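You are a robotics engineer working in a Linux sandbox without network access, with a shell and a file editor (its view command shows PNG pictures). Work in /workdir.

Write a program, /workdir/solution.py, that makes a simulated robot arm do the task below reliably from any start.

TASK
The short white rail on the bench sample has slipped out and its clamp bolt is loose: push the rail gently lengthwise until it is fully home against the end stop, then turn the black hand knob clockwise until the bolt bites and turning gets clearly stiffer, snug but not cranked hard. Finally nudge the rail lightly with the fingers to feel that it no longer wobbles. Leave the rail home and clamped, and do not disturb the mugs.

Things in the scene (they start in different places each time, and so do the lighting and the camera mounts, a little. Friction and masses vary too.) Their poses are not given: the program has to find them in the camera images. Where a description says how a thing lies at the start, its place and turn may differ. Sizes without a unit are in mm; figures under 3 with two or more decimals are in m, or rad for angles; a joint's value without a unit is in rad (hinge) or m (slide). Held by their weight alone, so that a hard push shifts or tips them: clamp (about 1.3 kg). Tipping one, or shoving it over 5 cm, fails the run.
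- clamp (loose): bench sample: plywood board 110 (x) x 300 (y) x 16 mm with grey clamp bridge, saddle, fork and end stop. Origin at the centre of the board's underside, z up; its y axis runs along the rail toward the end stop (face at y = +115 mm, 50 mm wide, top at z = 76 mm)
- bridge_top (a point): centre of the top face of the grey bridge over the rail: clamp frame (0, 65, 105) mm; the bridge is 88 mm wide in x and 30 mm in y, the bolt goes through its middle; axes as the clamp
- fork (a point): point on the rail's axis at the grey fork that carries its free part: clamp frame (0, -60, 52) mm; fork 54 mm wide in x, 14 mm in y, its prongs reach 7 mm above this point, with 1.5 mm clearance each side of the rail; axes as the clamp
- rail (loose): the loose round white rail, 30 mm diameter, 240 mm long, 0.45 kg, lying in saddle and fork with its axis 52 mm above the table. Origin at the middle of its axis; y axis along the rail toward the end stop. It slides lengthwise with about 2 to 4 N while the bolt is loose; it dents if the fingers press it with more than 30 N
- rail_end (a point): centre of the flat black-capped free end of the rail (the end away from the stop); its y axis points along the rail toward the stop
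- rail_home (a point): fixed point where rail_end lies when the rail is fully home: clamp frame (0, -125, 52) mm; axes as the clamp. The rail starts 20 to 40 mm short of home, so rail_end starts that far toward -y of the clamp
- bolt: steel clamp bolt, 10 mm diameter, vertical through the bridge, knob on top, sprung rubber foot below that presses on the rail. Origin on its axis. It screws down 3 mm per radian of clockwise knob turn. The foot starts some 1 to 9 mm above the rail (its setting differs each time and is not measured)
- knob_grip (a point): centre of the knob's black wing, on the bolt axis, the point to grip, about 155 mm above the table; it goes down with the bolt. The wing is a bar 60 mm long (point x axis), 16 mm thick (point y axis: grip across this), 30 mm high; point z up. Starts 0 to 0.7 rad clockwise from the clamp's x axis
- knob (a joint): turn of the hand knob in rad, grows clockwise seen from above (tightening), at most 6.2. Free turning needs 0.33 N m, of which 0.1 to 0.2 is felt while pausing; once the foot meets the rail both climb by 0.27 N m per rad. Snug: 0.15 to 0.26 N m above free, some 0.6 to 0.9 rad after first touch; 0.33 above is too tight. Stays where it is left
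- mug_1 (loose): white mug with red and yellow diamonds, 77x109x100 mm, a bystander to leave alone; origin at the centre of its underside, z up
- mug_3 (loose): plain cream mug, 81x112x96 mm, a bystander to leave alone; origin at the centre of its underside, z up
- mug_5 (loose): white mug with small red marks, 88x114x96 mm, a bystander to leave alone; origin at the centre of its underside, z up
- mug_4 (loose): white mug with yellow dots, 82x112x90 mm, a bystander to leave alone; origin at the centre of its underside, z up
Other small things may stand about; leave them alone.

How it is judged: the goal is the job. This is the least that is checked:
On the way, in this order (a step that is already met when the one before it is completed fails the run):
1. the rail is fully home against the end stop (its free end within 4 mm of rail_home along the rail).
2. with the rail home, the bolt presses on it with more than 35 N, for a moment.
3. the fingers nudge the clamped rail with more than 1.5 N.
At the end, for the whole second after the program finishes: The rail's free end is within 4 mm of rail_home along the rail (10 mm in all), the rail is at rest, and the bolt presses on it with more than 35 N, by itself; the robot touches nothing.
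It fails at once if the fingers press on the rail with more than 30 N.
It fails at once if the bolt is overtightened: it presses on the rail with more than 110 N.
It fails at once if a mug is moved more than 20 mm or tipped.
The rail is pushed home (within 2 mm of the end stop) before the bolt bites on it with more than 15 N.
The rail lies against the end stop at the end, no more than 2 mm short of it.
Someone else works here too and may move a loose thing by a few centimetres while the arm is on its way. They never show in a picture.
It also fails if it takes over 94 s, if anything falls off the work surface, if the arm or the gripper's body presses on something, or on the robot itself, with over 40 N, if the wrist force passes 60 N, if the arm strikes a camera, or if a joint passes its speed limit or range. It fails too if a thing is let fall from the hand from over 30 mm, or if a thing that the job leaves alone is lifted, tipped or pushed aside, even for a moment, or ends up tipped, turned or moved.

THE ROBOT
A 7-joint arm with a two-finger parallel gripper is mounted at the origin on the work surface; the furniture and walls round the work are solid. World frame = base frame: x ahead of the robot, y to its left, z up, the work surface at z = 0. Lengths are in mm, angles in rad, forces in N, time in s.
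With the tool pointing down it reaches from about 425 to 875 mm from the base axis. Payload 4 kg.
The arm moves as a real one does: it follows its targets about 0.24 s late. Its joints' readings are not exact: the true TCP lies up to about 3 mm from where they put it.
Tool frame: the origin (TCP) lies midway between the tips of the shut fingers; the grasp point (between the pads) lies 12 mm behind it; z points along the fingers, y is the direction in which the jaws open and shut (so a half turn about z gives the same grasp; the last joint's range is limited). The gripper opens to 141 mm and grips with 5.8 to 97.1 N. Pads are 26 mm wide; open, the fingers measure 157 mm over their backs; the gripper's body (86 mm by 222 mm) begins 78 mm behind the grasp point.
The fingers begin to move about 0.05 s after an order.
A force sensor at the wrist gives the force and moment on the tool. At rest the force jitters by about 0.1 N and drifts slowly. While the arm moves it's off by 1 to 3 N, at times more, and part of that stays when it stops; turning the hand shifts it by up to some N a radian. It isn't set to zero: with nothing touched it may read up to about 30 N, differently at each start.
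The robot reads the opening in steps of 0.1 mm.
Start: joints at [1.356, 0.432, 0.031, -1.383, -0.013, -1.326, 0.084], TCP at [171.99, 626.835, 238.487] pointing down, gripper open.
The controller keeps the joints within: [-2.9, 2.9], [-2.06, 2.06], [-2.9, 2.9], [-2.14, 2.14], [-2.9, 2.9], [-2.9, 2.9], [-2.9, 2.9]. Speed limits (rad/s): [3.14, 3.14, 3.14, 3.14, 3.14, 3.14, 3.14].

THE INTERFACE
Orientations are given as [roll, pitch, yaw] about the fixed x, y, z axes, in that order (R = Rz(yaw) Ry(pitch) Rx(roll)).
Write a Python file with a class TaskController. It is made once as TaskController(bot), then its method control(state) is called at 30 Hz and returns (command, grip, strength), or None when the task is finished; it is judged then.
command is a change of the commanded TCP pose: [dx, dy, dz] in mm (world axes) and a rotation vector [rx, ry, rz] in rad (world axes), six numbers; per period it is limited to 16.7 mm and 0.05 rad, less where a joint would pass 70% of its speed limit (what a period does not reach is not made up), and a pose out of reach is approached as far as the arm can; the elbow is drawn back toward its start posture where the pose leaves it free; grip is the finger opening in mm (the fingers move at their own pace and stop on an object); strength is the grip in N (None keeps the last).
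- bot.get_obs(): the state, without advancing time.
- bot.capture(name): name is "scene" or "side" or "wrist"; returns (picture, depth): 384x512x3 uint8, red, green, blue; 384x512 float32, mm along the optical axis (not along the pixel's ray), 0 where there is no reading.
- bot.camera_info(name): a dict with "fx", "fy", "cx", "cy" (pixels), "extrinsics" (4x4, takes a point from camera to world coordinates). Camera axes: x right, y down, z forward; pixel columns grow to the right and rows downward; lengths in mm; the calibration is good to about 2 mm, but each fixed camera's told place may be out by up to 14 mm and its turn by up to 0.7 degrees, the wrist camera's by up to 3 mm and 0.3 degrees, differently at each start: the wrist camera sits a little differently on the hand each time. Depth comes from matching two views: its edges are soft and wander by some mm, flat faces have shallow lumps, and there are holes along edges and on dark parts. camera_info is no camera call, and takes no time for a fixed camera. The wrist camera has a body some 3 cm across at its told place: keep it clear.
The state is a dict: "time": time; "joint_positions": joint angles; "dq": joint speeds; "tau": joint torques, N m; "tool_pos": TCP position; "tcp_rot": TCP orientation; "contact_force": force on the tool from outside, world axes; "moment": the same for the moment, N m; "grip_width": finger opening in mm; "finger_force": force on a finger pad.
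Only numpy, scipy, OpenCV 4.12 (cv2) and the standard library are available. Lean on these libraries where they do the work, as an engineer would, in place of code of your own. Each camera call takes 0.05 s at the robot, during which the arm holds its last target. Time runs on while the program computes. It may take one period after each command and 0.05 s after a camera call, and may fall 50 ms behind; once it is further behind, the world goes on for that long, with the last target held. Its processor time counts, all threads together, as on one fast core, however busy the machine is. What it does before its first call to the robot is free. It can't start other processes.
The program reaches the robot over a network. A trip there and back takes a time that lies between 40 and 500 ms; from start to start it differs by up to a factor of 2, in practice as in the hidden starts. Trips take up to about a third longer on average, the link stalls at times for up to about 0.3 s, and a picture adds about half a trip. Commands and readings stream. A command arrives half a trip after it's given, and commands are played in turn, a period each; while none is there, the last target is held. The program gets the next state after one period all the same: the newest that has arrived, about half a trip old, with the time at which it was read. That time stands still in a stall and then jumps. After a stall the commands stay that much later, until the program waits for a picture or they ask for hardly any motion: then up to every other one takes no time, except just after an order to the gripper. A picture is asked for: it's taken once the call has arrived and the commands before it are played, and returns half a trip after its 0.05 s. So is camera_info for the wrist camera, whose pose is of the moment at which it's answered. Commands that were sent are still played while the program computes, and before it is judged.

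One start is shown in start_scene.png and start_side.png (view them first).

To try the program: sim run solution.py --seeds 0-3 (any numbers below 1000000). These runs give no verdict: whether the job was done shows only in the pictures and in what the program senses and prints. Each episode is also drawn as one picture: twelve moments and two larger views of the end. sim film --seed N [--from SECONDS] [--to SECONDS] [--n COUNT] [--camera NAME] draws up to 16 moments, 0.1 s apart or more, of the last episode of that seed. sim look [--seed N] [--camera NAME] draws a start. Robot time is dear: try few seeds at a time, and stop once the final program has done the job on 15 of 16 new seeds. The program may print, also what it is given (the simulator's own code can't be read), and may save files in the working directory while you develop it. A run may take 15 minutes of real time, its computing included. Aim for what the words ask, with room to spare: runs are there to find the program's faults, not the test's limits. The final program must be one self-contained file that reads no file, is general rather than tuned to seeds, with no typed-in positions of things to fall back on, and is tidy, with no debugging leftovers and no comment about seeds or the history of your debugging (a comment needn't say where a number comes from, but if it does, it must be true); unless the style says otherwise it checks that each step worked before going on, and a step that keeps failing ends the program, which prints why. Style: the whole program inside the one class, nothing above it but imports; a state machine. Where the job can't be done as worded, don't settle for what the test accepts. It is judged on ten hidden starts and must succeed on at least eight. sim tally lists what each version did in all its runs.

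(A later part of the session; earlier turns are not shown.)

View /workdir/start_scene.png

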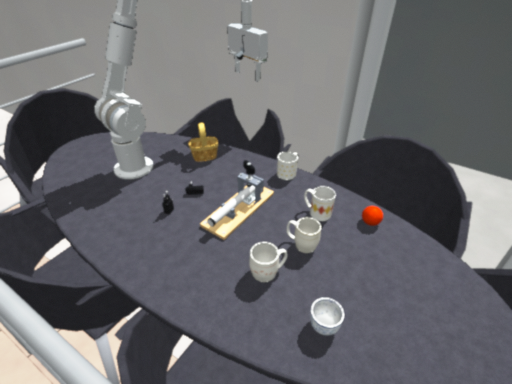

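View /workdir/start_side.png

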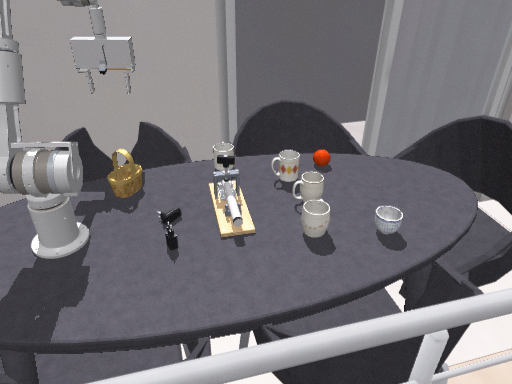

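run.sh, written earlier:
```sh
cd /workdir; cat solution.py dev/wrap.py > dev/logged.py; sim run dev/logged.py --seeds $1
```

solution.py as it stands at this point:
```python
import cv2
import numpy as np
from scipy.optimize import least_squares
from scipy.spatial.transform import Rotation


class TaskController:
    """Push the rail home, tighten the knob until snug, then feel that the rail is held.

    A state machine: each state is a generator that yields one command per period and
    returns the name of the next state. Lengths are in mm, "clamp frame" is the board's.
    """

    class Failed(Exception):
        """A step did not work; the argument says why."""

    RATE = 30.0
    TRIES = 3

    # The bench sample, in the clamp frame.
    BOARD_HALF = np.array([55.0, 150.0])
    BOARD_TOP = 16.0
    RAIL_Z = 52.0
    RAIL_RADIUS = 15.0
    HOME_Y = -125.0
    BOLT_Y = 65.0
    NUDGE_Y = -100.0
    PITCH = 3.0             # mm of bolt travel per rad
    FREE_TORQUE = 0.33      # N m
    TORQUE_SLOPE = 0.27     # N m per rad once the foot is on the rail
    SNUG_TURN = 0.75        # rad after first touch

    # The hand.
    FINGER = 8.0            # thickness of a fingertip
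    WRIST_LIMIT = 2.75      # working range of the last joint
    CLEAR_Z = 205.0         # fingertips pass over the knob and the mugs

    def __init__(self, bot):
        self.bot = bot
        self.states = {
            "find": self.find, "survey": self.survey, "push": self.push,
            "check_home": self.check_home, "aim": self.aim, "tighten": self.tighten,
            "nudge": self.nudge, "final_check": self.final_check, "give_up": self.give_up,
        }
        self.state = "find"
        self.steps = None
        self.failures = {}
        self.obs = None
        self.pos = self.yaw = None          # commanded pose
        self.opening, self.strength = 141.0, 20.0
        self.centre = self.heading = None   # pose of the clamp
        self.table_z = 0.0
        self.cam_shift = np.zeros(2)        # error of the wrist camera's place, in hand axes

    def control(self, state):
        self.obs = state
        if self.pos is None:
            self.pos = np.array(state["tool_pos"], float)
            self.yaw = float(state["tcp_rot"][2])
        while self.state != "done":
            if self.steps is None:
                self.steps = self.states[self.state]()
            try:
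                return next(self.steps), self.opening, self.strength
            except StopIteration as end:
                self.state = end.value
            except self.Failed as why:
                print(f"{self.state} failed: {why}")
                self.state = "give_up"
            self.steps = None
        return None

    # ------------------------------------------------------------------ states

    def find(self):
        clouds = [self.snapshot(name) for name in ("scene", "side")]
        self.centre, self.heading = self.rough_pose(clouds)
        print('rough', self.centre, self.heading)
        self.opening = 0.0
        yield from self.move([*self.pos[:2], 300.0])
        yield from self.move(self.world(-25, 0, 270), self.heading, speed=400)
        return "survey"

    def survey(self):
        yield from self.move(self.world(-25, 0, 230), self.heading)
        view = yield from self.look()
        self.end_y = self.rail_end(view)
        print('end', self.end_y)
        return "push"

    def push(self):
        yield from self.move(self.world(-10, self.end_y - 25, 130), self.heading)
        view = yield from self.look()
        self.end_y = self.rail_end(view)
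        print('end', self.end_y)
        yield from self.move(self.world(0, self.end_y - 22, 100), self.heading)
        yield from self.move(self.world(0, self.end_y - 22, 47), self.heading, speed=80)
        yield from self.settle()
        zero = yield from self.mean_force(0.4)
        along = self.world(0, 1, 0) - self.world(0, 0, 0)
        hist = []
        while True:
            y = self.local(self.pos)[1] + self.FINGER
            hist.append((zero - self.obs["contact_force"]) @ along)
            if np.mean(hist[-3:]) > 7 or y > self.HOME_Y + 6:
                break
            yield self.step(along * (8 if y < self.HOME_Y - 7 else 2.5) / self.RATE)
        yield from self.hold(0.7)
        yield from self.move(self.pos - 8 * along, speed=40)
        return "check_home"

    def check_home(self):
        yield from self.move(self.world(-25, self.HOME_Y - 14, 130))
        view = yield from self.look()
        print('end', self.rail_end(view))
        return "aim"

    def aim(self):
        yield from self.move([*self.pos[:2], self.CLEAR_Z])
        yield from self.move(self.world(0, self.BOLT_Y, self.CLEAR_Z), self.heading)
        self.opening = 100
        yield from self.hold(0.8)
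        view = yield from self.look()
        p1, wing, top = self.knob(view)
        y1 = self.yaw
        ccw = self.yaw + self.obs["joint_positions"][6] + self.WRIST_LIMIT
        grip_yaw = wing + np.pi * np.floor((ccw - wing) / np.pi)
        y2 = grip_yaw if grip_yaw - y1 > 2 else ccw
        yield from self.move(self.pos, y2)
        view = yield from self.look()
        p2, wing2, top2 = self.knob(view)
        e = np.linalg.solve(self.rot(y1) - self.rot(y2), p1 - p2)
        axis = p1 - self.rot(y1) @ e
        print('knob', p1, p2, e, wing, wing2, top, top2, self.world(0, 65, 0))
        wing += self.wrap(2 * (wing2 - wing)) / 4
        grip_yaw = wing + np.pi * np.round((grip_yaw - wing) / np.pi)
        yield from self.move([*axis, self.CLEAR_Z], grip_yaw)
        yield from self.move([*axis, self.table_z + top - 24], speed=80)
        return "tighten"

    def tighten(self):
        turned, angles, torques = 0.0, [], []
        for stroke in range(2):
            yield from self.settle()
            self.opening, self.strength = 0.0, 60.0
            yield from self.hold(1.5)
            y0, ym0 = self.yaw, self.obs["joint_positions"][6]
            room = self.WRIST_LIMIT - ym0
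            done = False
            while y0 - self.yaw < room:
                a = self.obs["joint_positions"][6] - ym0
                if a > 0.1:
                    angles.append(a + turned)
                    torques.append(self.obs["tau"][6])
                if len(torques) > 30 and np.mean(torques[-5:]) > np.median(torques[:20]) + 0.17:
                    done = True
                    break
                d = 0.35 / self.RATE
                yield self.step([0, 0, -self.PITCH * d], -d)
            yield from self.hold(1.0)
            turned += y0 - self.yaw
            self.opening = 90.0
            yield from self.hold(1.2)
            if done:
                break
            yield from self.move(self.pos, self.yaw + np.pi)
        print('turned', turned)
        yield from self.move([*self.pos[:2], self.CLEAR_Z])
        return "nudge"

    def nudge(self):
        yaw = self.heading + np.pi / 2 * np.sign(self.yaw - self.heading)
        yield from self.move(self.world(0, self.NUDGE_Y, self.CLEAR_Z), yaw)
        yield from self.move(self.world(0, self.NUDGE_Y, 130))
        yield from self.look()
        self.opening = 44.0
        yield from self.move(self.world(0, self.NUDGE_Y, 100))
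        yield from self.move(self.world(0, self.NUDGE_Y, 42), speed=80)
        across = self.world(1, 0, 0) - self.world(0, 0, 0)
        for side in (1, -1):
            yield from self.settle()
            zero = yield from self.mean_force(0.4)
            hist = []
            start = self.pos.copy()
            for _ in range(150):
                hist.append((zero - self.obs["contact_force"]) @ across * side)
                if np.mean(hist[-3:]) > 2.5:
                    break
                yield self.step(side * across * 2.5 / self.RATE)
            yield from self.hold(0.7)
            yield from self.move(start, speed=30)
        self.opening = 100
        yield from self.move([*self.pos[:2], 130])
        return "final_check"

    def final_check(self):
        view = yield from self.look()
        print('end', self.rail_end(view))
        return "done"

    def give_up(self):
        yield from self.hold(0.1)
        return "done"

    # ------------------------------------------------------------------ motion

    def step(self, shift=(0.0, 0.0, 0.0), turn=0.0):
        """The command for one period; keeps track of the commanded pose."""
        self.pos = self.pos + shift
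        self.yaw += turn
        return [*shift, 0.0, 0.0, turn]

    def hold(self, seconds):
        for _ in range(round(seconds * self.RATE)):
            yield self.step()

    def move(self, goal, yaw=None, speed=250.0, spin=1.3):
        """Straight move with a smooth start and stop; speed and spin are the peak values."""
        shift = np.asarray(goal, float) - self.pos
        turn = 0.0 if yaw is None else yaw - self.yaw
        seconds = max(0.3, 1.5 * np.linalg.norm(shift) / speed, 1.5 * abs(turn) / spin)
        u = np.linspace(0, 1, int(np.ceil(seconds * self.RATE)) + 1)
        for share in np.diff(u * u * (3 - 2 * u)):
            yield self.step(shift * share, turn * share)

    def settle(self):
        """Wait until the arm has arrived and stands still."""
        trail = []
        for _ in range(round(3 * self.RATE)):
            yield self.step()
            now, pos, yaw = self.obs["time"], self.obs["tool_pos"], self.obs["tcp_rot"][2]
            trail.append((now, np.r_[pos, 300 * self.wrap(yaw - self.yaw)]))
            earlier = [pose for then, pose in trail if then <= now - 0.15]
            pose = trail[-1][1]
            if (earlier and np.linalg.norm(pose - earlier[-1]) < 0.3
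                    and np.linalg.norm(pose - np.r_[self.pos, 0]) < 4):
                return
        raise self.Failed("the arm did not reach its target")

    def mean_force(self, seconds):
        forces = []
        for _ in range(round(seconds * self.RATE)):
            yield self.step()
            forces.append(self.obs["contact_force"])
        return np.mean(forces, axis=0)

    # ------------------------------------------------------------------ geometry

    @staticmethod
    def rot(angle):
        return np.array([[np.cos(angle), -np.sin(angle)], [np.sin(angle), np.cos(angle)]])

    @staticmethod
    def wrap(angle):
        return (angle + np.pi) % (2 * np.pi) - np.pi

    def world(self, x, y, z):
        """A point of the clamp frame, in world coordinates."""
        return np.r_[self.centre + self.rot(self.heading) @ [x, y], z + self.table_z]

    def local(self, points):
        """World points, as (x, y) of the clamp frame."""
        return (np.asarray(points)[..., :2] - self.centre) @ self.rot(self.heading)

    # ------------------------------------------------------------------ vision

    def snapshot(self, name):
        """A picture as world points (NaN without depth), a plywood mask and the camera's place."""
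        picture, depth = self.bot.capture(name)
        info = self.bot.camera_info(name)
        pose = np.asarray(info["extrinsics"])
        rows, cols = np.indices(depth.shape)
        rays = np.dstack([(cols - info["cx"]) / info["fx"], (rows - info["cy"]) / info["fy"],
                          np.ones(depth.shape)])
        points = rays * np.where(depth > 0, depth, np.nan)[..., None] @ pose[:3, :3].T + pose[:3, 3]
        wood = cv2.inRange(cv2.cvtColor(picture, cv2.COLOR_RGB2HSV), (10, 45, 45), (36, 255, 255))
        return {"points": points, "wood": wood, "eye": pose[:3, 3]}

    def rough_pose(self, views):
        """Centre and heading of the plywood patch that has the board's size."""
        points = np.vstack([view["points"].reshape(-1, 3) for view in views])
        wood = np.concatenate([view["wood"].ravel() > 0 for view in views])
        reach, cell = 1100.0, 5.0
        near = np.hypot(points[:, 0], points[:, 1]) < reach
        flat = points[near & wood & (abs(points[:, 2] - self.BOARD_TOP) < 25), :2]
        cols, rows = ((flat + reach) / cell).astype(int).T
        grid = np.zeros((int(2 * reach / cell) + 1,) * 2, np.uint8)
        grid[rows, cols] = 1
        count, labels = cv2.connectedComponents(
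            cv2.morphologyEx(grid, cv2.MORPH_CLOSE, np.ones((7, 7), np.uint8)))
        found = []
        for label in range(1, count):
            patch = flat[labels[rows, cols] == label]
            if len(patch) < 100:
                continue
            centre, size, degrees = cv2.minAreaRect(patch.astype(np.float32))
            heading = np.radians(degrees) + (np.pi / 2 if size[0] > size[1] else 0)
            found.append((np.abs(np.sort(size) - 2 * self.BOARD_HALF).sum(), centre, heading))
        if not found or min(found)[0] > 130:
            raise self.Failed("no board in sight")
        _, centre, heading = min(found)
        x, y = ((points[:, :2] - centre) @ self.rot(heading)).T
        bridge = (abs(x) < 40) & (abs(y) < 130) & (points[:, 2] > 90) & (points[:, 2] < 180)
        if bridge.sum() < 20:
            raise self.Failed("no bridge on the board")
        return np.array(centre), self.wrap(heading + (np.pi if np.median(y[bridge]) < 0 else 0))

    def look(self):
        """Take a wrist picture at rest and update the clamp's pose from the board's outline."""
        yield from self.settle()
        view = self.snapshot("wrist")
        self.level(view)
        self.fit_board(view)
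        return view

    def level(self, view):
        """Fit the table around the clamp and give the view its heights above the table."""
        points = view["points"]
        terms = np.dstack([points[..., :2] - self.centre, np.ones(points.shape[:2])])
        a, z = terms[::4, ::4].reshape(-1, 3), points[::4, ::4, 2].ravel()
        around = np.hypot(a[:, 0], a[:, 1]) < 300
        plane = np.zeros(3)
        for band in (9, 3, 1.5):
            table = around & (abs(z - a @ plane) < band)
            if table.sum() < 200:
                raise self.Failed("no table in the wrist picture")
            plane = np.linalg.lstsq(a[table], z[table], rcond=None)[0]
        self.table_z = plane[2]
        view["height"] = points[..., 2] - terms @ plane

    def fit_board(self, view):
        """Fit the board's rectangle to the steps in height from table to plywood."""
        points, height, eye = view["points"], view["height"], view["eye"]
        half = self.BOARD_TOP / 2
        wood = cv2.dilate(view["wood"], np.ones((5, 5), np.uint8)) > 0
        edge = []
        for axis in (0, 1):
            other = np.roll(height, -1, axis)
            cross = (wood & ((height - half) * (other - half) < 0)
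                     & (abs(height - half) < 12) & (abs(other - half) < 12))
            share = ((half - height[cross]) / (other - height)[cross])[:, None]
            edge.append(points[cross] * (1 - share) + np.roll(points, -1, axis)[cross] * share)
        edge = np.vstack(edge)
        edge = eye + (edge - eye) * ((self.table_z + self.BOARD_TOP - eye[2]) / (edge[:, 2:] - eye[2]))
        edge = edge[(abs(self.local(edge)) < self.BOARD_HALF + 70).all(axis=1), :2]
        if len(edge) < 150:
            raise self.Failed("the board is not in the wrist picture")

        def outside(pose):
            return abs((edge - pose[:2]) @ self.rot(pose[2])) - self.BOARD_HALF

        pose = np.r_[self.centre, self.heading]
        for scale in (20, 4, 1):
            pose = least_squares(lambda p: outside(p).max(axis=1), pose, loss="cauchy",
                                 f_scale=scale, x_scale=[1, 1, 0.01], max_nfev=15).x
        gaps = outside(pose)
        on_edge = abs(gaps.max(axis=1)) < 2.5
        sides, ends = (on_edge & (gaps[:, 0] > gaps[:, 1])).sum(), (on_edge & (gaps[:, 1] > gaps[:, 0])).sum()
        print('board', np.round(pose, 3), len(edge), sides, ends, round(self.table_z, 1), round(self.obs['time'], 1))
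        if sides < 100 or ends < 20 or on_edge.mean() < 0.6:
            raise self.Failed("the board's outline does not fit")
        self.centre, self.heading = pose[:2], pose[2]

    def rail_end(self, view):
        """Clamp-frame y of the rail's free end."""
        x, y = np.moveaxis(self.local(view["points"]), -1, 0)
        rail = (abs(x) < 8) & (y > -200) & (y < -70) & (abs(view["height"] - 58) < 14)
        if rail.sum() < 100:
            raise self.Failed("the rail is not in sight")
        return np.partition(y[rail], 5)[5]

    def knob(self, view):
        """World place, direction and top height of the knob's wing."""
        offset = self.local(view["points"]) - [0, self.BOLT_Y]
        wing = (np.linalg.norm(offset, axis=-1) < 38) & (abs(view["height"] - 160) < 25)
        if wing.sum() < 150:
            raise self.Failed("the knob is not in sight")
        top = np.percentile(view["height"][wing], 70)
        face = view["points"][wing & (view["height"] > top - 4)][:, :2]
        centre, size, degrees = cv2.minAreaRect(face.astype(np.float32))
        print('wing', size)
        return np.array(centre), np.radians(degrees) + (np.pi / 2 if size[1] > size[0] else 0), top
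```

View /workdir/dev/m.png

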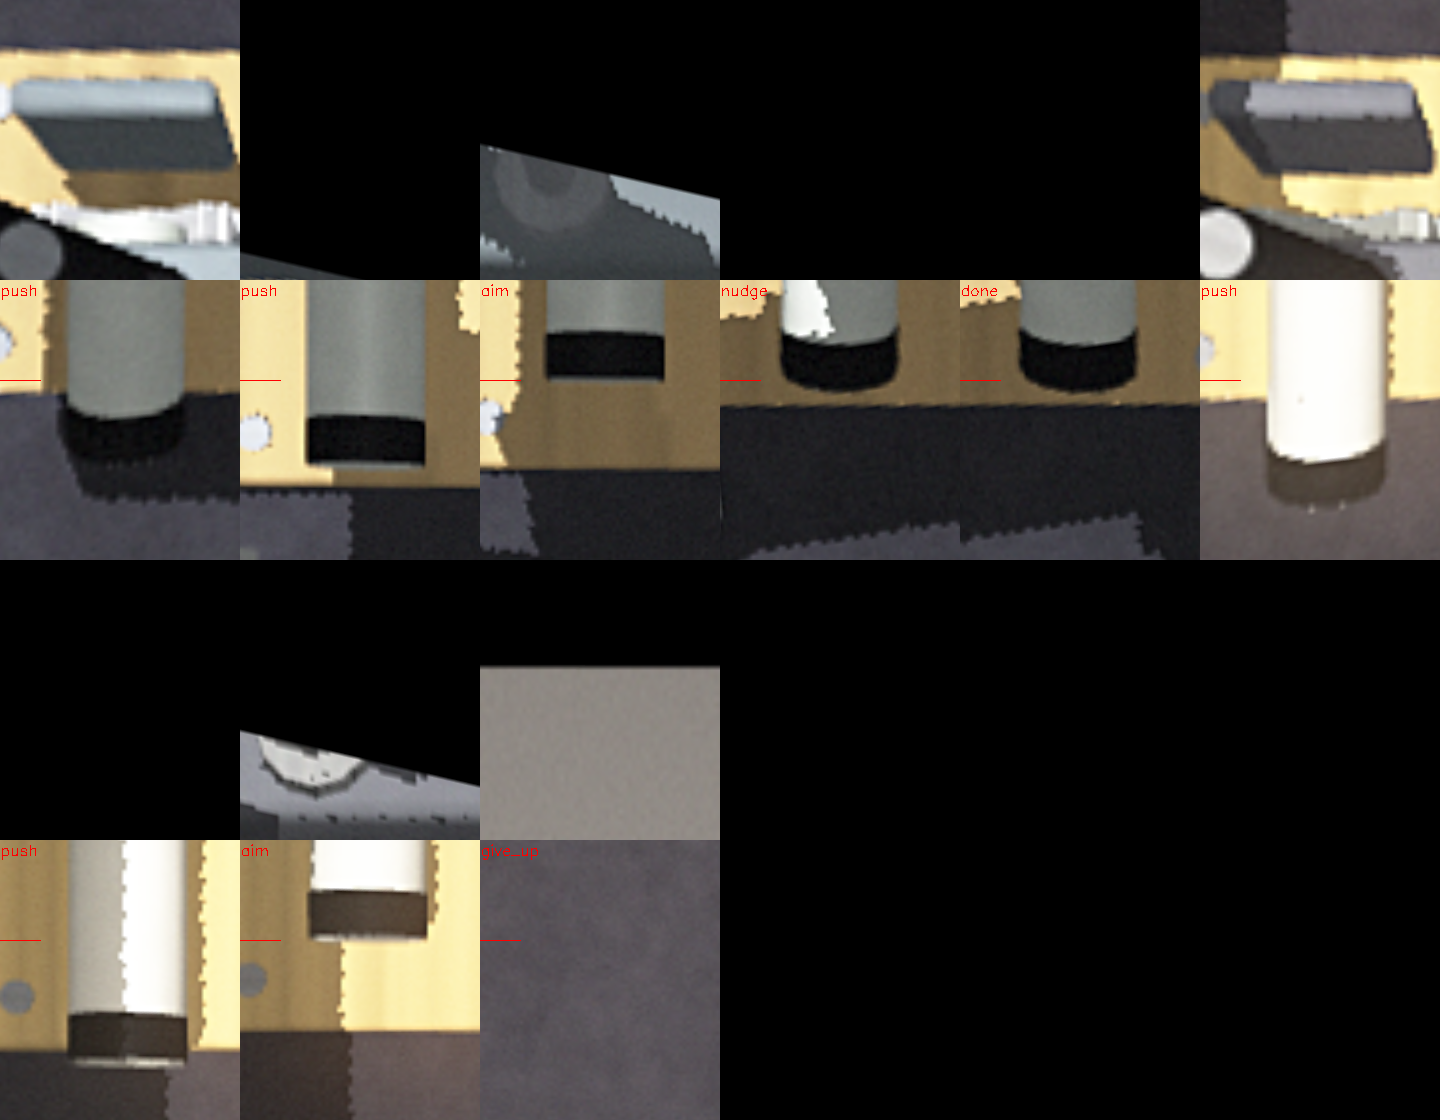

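```bash
cd /workdir; cat > /tmp/edit.py <<'E'
src=open('/workdir/solution.py').read()
tail=src[src.index('    # ------------------------------------------------------------------ geometry'):]
head='''import cv2
import numpy as np
from scipy.optimize import least_squares
from scipy.spatial.transform import Rotation


class TaskController:
    """Push the rail home, tighten the knob until snug, then feel that the rail is held.

    A state machine: each state is a generator that yields one command per period and
    returns the name of the next state. A state whose check fails raises Failed; the hand
    then backs off, finds the clamp again and retries, and gives up after TRIES failures.
    Units are mm, rad, N, N m and s. The clamp frame has y along the rail, toward the stop.
    """

    class Failed(Exception):
        """A step did not work; the argument says why."""

    RATE = 30.0
    TRIES = 3
    TIME_LIMIT = 90.0

    # The bench sample, in the clamp frame.
    BOARD_HALF = np.array([55.0, 150.0])
    BOARD_TOP = 16.0
    RAIL_Z = 52.0
    RAIL_RADIUS = 15.0
    HOME_Y = -125.0
    BOLT_Y = 65.0
    WING_THICKNESS = 16.0
    PITCH = 3.0             # bolt travel per rad
    TORQUE_SLOPE = 0.27     # extra torque per rad once the foot is on the rail

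    # The hand.
    FINGER = 8.0            # thickness of a fingertip
    WRIST_LIMIT = 2.75      # working range of the last joint
    CLEAR_Z = 205.0         # fingertips pass over the knob and the mugs
    HOVER_Z = 130.0         # fingertips pass over the rail and the mugs

    # The job.
    HOME_TOLERANCE = 1.5
    SNUG = 0.205            # aimed-for torque above free turning
    SNUG_RANGE = (0.15, 0.26)
    MAX_TURN = 4.8          # a bolt that is not snug by now never will be
    TURN_SPEED = 0.35
    BEAR_DOWN = 22.0        # keeps the light board from turning with the knob
    NUDGE_Y = -92.0
    NUDGE_FORCE = 2.0
    MAX_GIVE = 2.0          # left and right together; the fork alone allows over 3

    def __init__(self, bot):
        self.bot = bot
        self.states = {
            "find": self.find, "survey": self.survey,
            "push": self.push, "check_home": self.check_home,
            "aim": self.aim, "grip": self.grip, "turn": self.turn, "rewind": self.rewind,
            "nudge": self.nudge, "final_check": self.final_check,
            "recover": self.recover, "give_up": self.give_up,
        }
        self.state = "find"
        self.task = "push"                  # where the work resumes after a survey
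        self.steps = None
        self.failures = {}
        self.obs = None
        self.pos = self.yaw = None          # commanded pose; the hand always points down
        self.opening, self.strength = 141.0, 20.0
        self.centre = self.heading = None   # pose of the clamp
        self.table_z = 0.0
        self.camera_error = np.zeros(2)     # sideways error of the wrist camera, in hand axes
        self.knob_grip = None               # TCP position for gripping the knob
        self.force_zero = None
        self.turned = 0.0
        self.free_torque = np.inf           # lowest steady turning torque so far
        self.stiffening = 0.0               # latest turning torque above that

    def control(self, state):
        self.obs = state
        if self.pos is None:
            self.adopt_measured_pose()
        if state["time"] > self.TIME_LIMIT and self.state not in ("give_up", "done"):
            print(f"Giving up: out of time in state {self.state}.")
            self.state, self.steps = "give_up", None
        while self.state != "done":
            if self.steps is None:
                self.steps = self.states[self.state]()
            try:
                return next(self.steps), self.opening, self.strength
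            except StopIteration as end:
                self.state = end.value
            except self.Failed as why:
                count = self.failures[self.state] = self.failures.get(self.state, 0) + 1
                again = count < self.TRIES
                print(f"{'Retrying' if again else 'Giving up'}: {self.state} failed, {why}.")
                self.state = "recover" if again else "give_up"
            self.steps = None
        return None

    # ------------------------------------------------------------------ states

    def find(self):
        """Find the board with the fixed cameras and bring the hand over it."""
        views = [self.snapshot(name) for name in ("scene", "side")]
        self.centre, self.heading = self.rough_pose(views)
        print('rough', self.centre, self.heading)
        yield from self.move([*self.pos[:2], 300.0])
        self.opening = 0.0
        yield from self.move(self.world(-25, 0, 270), self.heading, speed=400)
        return "survey"

    def survey(self):
        """Fix the clamp's pose from a wrist picture of the whole board."""
        yield from self.look_from(-25, 0, 230)
        return self.task

    def push(self):
        """Slide the rail with the shut fingers until the end stop is felt."""
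        self.opening, self.strength = 0.0, 20.0
        view = yield from self.look_from(-25, self.HOME_Y - 35, self.HOVER_Z)
        end_y = self.rail_end(view)
        gap = self.HOME_Y - end_y
        start_y = end_y - self.FINGER - 14
        self.require_clear(view, (-25, 25), (start_y - 25, end_y - 8))
        yield from self.move(self.world(0, start_y, 100), self.heading)
        yield from self.descend(self.world(0, start_y, self.RAIL_Z - 5))

        along = self.direction(0, 1)
        stop_y = self.HOME_Y - self.FINGER  # where the TCP will be with the rail home
        touched, sliding = False, []
        while True:
            force, y = self.finger_load(), self.local(self.obs["tool_pos"])[1]
            if force > 0.1 and not touched:
                touched, stop_y = True, y + gap
            if touched and y < stop_y - 2:
                sliding.append(force)
            drag = np.median(sliding[-20:]) if len(sliding) > 5 else 3.0
            ordered = self.local(self.pos)[1] - stop_y
            if force > 10 or ordered > 5 or (y > stop_y - 2 and force > drag + 1.2):
                break
            yield self.step(along * (9.0 if ordered < -5 else 2.0) / self.RATE)
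        print('push', gap, drag, force, y - stop_y, ordered)
        yield from self.hold(0.15)
        yield from self.move(self.pos - 10 * along, speed=40)
        if not touched:
            raise self.Failed("the fingers never met the rail")
        return "check_home"

    def check_home(self):
        gap = yield from self.measure_gap()
        if gap > self.HOME_TOLERANCE:
            raise self.Failed(f"the rail is still {gap:.1f} mm short of the stop")
        print(f"Rail home: gap {gap:.1f} mm.")
        self.task = "aim"
        return "aim"

    def aim(self):
        """Find the bolt axis from two hand headings, which cancels the camera's own offset."""
        self.opening = 100.0
        yield from self.move([*self.pos[:2], max(self.pos[2], self.CLEAR_Z)])
        view = yield from self.look_from(0, self.BOLT_Y, self.CLEAR_Z)
        first, wing, _ = self.knob(view)
        first_yaw, grip_yaw = self.yaw, self.wound_back(wing)
        yield from self.move(self.pos, grip_yaw if grip_yaw > first_yaw + 2 else self.yaw_limit())
        view = yield from self.look()
        second, wing, top = self.knob(view)
        error = np.linalg.solve(self.rot(first_yaw) - self.rot(self.yaw), first - second)
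        if np.linalg.norm(error) > 7:
            raise self.Failed("the knob moved between the two pictures")
        self.camera_error += error
        print('knob', error, top)
        self.knob_grip = np.r_[second - self.rot(self.yaw) @ error, self.table_z + top - 25]
        grip_yaw += self.wrap(2 * (wing - grip_yaw)) / 2
        yield from self.move([*self.knob_grip[:2], self.pos[2]], grip_yaw)
        yield from self.descend(self.knob_grip)
        return "grip"

    def grip(self):
        """Close on the wing and bear down on it."""
        self.force_zero = yield from self.mean_force(0.3)
        self.opening, self.strength = self.WING_THICKNESS + 10, 70.0
        yield from self.until(lambda: self.obs["grip_width"] < self.opening + 2,
                              "the fingers did not close")
        self.opening = 0.0
        yield from self.until(lambda: self.obs["finger_force"] > 0.7 * self.strength,
                              "the fingers did not grip the knob")
        if abs(self.obs["grip_width"] - self.WING_THICKNESS) > 4:
            raise self.Failed("the fingers are not across the wing")
        for _ in range(round(5 * self.RATE)):
            if self.load()[2] > 0.75 * self.BEAR_DOWN:
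                return "turn"
            yield self.step(self.comply())
        raise self.Failed("could not bear down on the knob")

    def turn(self):
        """Turn clockwise at a steady pace until snug, or until the wrist runs out of range.

        The torque is read at the last joint, since the wrist sensor's zero shifts with the
        hand's heading. The joint's own friction drops out, as only the rise counts.
        """
        start_yaw, start_turned = self.yaw, self.turned
        room = self.WRIST_LIMIT - self.obs["joint_positions"][6]
        pace = self.TURN_SPEED / self.RATE
        torques, read_at, snug = [], None, False
        while not snug and start_yaw - self.yaw < room:
            if self.turned > self.MAX_TURN:
                raise self.Failed("the knob never got stiffer")
            if self.obs["finger_force"] < 0.3 * self.strength:
                raise self.Failed("the knob slipped from the fingers")
            lead = self.wrap(self.obs["tcp_rot"][2] - self.yaw)
            if start_yaw - self.yaw - lead > 0.06 and self.obs["time"] != read_at:
                read_at = self.obs["time"]
                if self.obs["dq"][6] > 0.6 * self.TURN_SPEED:
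                    # Bearing down helps the screw along; add that share back.
                    torques.append(self.obs["tau"][6] + self.load()[2] * self.PITCH / 1000)
            if len(torques) >= 16:
                self.free_torque = min(self.free_torque, np.mean(torques[-16:]))
            if len(torques) >= 8 and np.isfinite(self.free_torque):
                # The mean is some periods old, and the arm still has the lead to turn.
                felt = np.mean(torques[-8:]) - self.free_torque
                self.stiffening = felt + self.TORQUE_SLOPE * min(lead + 4 * pace, 0.25)
                snug = self.stiffening >= self.SNUG
            yield self.step(self.comply() - [0, 0, self.PITCH * pace], -pace)
            self.turned += pace
        self.knob_grip[2] -= self.PITCH * (self.turned - start_turned)
        yield from self.until(lambda: self.wrap(self.obs["tcp_rot"][2] - self.yaw) < 0.03,
                              "the knob is stuck")
        yield from self.release()
        if not snug:
            return "rewind"
        print(f"Knob snug after {self.turned:.2f} rad: {self.stiffening:.2f} N m above free.", self.free_torque)
        self.task = "nudge"
        return "nudge"

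    def rewind(self):
        """Swing the open fingers half a turn back round the wing for a fresh grip."""
        yield from self.move(self.knob_grip, self.yaw + np.pi)
        yield from self.settle()
        return "grip"

    def nudge(self):
        """Straddle the rail's free part, press it lightly each way and measure how far it gives."""
        yield from self.move([*self.pos[:2], max(self.pos[2], self.CLEAR_Z)])
        quarter = np.pi / 2 if self.yaw > self.heading else -np.pi / 2
        view = yield from self.look_from(0, self.NUDGE_Y, self.CLEAR_Z - 40, quarter, over=True)
        for span in ((-50, -22), (22, 50)):
            self.require_clear(view, span, (self.NUDGE_Y - 25, self.NUDGE_Y + 12))
        clearance = 8.0
        self.opening, self.strength = 2 * (self.RAIL_RADIUS + clearance), 10.0
        yield from self.move(self.world(0, self.NUDGE_Y, 95), self.heading + quarter)
        yield from self.descend(self.world(0, self.NUDGE_Y, self.RAIL_Z - 10))
        touch_x, give = yield from self.press_sideways(1, clearance - 4)
        _, give_back = yield from self.press_sideways(-1, 2 * clearance - touch_x - 2)
        give += give_back
        yield from self.move(self.world(0, self.NUDGE_Y, self.RAIL_Z - 10), speed=40)
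        self.opening = 60.0
        yield from self.move(self.world(0, self.NUDGE_Y, self.HOVER_Z))
        if give > self.MAX_GIVE:
            raise self.Failed(f"the rail wobbles by {give:.1f} mm")
        print(f"Rail firm: it gives {give:.1f} mm between {self.NUDGE_FORCE:.0f} N each way.")
        self.task = "final_check"
        return "final_check"

    def final_check(self):
        gap = yield from self.measure_gap()
        if gap > self.HOME_TOLERANCE + 0.5:
            raise self.Failed(f"the rail is clamped {gap:.1f} mm short of the stop")
        print(f"Done: the rail is clamped and home, gap {gap:.1f} mm.")
        return "done"

    def recover(self):
        """Back off, then find the clamp afresh."""
        yield from self.retreat()
        lost = self.centre is None or self.failures.pop("survey_lost", False)
        return "find" if lost else "survey"

    def give_up(self):
        yield from self.retreat()
        return "done"

    # ------------------------------------------------------------------ feeling

    def finger_load(self):
        """Force on the one finger that touches; the reading is the mean of both pads."""
        return 2 * self.obs["finger_force"]

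    def load(self):
        return self.obs["contact_force"] - self.force_zero

    def mean_force(self, seconds):
        forces = []
        for _ in range(round(seconds * self.RATE)):
            yield self.step()
            forces.append(self.obs["contact_force"])
        return np.mean(forces, axis=0)

    def comply(self):
        """One period's shift toward bearing down on the knob without pushing it sideways."""
        if np.linalg.norm(self.load()) > 42:
            raise self.Failed("too much force on the knob")
        excess = self.load() - [0, 0, self.BEAR_DOWN]
        return np.clip(excess * [0.15, 0.15, 0.1], -2.5, 2.5) / self.RATE

    def press_sideways(self, side, free_run):
        """Press the rail toward side * x; returns the distance out at first touch and the give."""
        across = self.direction(side, 0)
        touch = None
        while True:
            force, x = self.finger_load(), side * self.local(self.obs["tool_pos"])[0]
            ordered = side * self.local(self.pos)[0]
            if touch is None and force > 0.05:
                touch = x if ordered > 0 else None
            if touch is not None and (force > self.NUDGE_FORCE or x - touch > self.MAX_GIVE + 1):
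                print('press', touch, x - touch, force, ordered)
                return touch, x - touch
            if ordered > free_run + 14:
                raise self.Failed("the fingers did not feel the rail")
            yield self.step(across * (12.0 if ordered < free_run - 1 else 2.0) / self.RATE)

    def release(self):
        """Open the fingers wide enough to swing round the wing."""
        self.opening = 90.0
        yield from self.until(lambda: self.obs["grip_width"] > 80, "the fingers did not open")

    # ------------------------------------------------------------------ motion

    def adopt_measured_pose(self):
        yaw = self.obs["tcp_rot"][2]
        self.pos = np.array(self.obs["tool_pos"], float)
        self.yaw = yaw if self.yaw is None else self.yaw + self.wrap(yaw - self.yaw)

    def step(self, shift=(0.0, 0.0, 0.0), turn=0.0):
        """The command for one period; keeps track of the commanded pose."""
        self.pos = self.pos + shift
        self.yaw += turn
        return [*shift, 0.0, 0.0, turn]

    def hold(self, seconds):
        for _ in range(round(seconds * self.RATE)):
            yield self.step()

    def until(self, condition, complaint, seconds=3.0):
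        for _ in range(round(seconds * self.RATE)):
            if condition():
                return
            yield self.step()
        raise self.Failed(complaint)

    def move(self, goal, yaw=None, speed=250.0, spin=1.35):
        """Straight move with a smooth start and stop; speed and spin are the peak values."""
        shift = np.asarray(goal, float) - self.pos
        turn = 0.0 if yaw is None else yaw - self.yaw
        seconds = max(0.3, 1.5 * np.linalg.norm(shift) / speed, 1.5 * abs(turn) / spin)
        u = np.linspace(0, 1, int(np.ceil(seconds * self.RATE)) + 1)
        for share in np.diff(u * u * (3 - 2 * u)):
            yield self.step(shift * share, turn * share)

    def descend(self, goal):
        """Lower the hand slowly, backing out if it meets anything."""
        yield from self.settle()
        self.force_zero = self.obs["contact_force"]
        for command in self.move(goal, speed=70):
            yield command
            if self.load()[2] > 8:
                raise self.Failed("the fingers met something on the way down")
        yield from self.settle()

    def settle(self):
        """Wait until the arm has arrived and stands still."""
        trail = []
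        for _ in range(round(3 * self.RATE)):
            yield self.step()
            now, yaw = self.obs["time"], self.obs["tcp_rot"][2]
            error = np.r_[self.obs["tool_pos"] - self.pos, 300 * self.wrap(yaw - self.yaw)]
            earlier = [past for then, past in trail if then <= now - 0.15]
            trail.append((now, error))
            if earlier and np.linalg.norm(error - earlier[-1]) < 0.4 and np.linalg.norm(error) < 4:
                return
        self.adopt_measured_pose()
        raise self.Failed("the arm did not reach its target")

    def retreat(self):
        """Let go of whatever is held and rise straight up."""
        if self.strength > 50:
            self.opening = 90.0
            yield from self.hold(0.5)
        yield from self.move([*self.pos[:2], max(self.pos[2], self.CLEAR_Z + 25)])
        yield from self.hold(0.4)

    def yaw_limit(self):
        """The hand's heading with the last joint wound fully anticlockwise."""
        return self.yaw + self.obs["joint_positions"][6] + self.WRIST_LIMIT

    def wound_back(self, wing):
        """The heading for gripping the wing that leaves the most room to turn clockwise."""
        return wing + np.pi * np.floor((self.yaw_limit() - wing) / np.pi)

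'''
tail=tail.replace('''    def local(self, points):''','''    def direction(self, x, y):
        """A horizontal direction of the clamp frame, in world axes."""
        return np.r_[self.rot(self.heading) @ [x, y], 0.0]

    def local(self, points):''')
tail=tail.replace('''        pose = np.asarray(info["extrinsics"])
''','''        pose = np.array(info["extrinsics"], float)
        if name == "wrist":
            pose[:2, 3] -= self.rot(self.yaw) @ self.camera_error
''')
tail=tail.replace('''    def level(self, view):''','''    def look_from(self, x, y, z, quarter=0.0, over=False):
        """Look from a pose in the clamp frame, following the clamp if it has been moved."""
        for _ in range(self.TRIES):
            goal = self.world(x, y, z)
            if over:
                yield from self.move([*goal[:2], self.pos[2]], self.heading + quarter)
            yield from self.move(goal, self.heading + quarter)
            view = yield from self.look()
            if np.linalg.norm(self.world(x, y, z) - goal) < 20:
                return view
        raise self.Failed("the clamp keeps moving")

    def measure_gap(self):
        """How far the rail is short of home, seen from straight above its free end."""
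        yield from self.move([*self.pos[:2], max(self.pos[2], 90)])
        view = yield from self.look_from(-25, self.HOME_Y - 10, self.HOVER_Z)
        return self.HOME_Y - self.rail_end(view)

    def require_clear(self, view, x_span, y_span):
        """Check that nothing stands where the fingers are about to go."""
        x, y = np.moveaxis(self.local(view["points"]), -1, 0)
        spot = (x > x_span[0]) & (x < x_span[1]) & (y > y_span[0]) & (y < y_span[1])
        count = (spot & (view["height"] > 35) & (view["height"] < 115)).sum()
        print('clear', count)
        if count > 60:
            raise self.Failed("something stands where the fingers must go")

    def level(self, view):''')
open('/workdir/solution.py','w').write((head+tail).replace('from scipy.spatial.transform import Rotation\n',''))
E
python3 /tmp/edit.py; sh dev/run.sh 0-2
```

```text
seed 0: ran (62.96 s, 0.77 s of it while the program computed)
  peaks (forces smoothed over 0.04 s; joint_speed as a share of its limit): {'wrist_N': 33.34, 'joint_speed': 0.41}
  printed:
    rough [605.8782959 -16.3286438] -0.4077257018333871
    board [ 6.04283e+02 -2.47120e+01 -3.87000e-01] 567 403 96 1.0 4.8
    board [ 6.05682e+02 -2.37470e+01 -3.88000e-01] 589 484 105 1.3 7.2
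    clear 5
    push 21.190957171882758 1.0716800764203072 2.335679903626442 0.588093188347699 1.596584198400052
    board [ 6.05334e+02 -2.29600e+01 -3.87000e-01] 616 472 108 0.7 19.7
    Rail home: gap 0.1 mm.
    board [ 6.05041e+02 -2.43140e+01 -3.88000e-01] 604 447 89 0.5 22.5
    wing (14.711886405944824, 56.617767333984375)
    board [ 6.06878e+02 -2.56130e+01 -3.87000e-01] 609 436 126 0.9 27.5
    wing (13.697628021240234, 56.979278564453125)
    knob [-0.33907424 -0.46955312] 167.9599976189591
    Knob snug after 1.66 rad: 0.21 N m above free. 0.5371504852142592
    board [ 6.06863e+02 -2.27070e+01 -3.89000e-01] 501 414 87 0.1 46.8
    clear 0
    clear 0
    press 8.222914340897214 0.07560305942894807 2.0053209364414215 8.933333333332271
    press 7.765647446132438 0.1550249437893303 2.038581669330597 10.40000000000004
    Rail firm: it gives 0.2 mm between 2 N each way.
    board [ 6.0567e+02 -2.2424e+01 -3.9300e-01] 628 524 104 0.6 61.2
    Done: the rail is clamped and home, gap 0.6 mm.
    /workdir/dev/log/759946.pkl
seed 1: ran (65.88 s, 0.5 s of it while the program computed)
  peaks (forces smoothed over 0.04 s; joint_speed as a share of its limit): {'wrist_N': 26.26, 'joint_speed': 0.43}
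  printed:
    rough [454.43606567  77.70787048] 0.372655032780838
    board [4.5126e+02 7.4247e+01 3.6000e-01] 625 424 135 -0.8 4.4
    board [4.51232e+02 7.58280e+01 3.58000e-01] 587 490 74 -1.2 7.1
    clear 1
    push 30.244683760863637 1.204240322113037 2.461209073662758 1.2893083855660734 2.669412836592585
    board [4.51058e+02 7.68980e+01 3.61000e-01] 617 504 109 -1.2 20.7
    Rail home: gap 0.3 mm.
    board [4.5142e+02 7.5218e+01 3.5900e-01] 677 471 153 -0.7 23.7
    wing (14.681671142578125, 57.71467208862305)
    board [4.5273e+02 7.2020e+01 3.5800e-01] 608 432 173 -0.9 27.7
    wing (14.327387809753418, 55.870872497558594)
    knob [0.93003697 1.68360684] 168.65328966109175
    Knob snug after 3.50 rad: 0.21 N m above free. 0.5386818434640317
    board [4.51421e+02 7.64360e+01 3.58000e-01] 450 325 106 -0.9 49.0
    clear 0
    clear 0
    press 8.212373911769228 0.18863107219915065 2.0967690646648407 9.133333333331137
    press 7.586664487814483 0.20642907904960417 2.213975340127945 10.466666666667319
    Rail firm: it gives 0.4 mm between 2 N each way.
    board [4.49502e+02 7.46500e+01 3.51000e-01] 602 496 106 -1.6 64.2
    Done: the rail is clamped and home, gap 0.4 mm.
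    /workdir/dev/log/219726.pkl
seed 2: ran (66.55 s, 0.62 s of it while the program computed)
  peaks (forces smoothed over 0.04 s; joint_speed as a share of its limit): {'wrist_N': 33.03, 'joint_speed': 0.49}
  printed:
    rough [567.75280762  80.07004547] -0.32400377348651155
    board [ 5.67151e+02  5.53030e+01 -3.32000e-01] 586 419 143 -2.5 4.4
    board [ 5.67213e+02  5.47610e+01 -3.33000e-01] 558 420 136 -3.0 5.9
    board [ 5.68815e+02  5.61680e+01 -3.30000e-01] 568 486 82 -2.8 8.5
    clear 2
    push 23.561362089297774 1.2346076779067516 2.50444158911705 1.9354540695135825 3.079246356582928
    board [ 5.68708e+02  5.62450e+01 -3.32000e-01] 596 497 99 -3.2 21.4
    Rail home: gap -1.4 mm.
    board [ 5.67486e+02  5.56950e+01 -3.37000e-01] 609 443 160 -2.5 24.0
    wing (14.650964736938477, 57.71540451049805)
    board [ 5.7163e+02  5.8453e+01 -3.3200e-01] 618 443 163 -2.8 29.4
    wing (14.217434883117676, 57.85752868652344)
    knob [-1.38548126 -1.1754643 ] 169.44302504533673
    Knob snug after 2.38 rad: 0.21 N m above free. 0.5325255703919101
    board [ 5.70918e+02  5.77350e+01 -3.33000e-01] 500 413 87 -3.0 51.0
    clear 0
    clear 0
    press 7.799492415047955 0.12694754227902294 2.0059800893068314 8.533333333330363
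    press 8.10308344147831 0.19773961519448768 2.2279293090105057 10.733333333333576
    Rail firm: it gives 0.3 mm between 2 N each way.
    board [ 5.69739e+02  5.73350e+01 -3.37000e-01] 596 495 101 -3.5 64.9
    Done: the rail is clamped and home, gap -0.5 mm.
    /workdir/dev/log/613568.pkl
seed 0 drawn, picture: /workdir/pics/film_8_0.png
seed 1 drawn, picture: /workdir/pics/film_8_1.png
seed 2 drawn, picture: /workdir/pics/film_8_2.png
3 run
```

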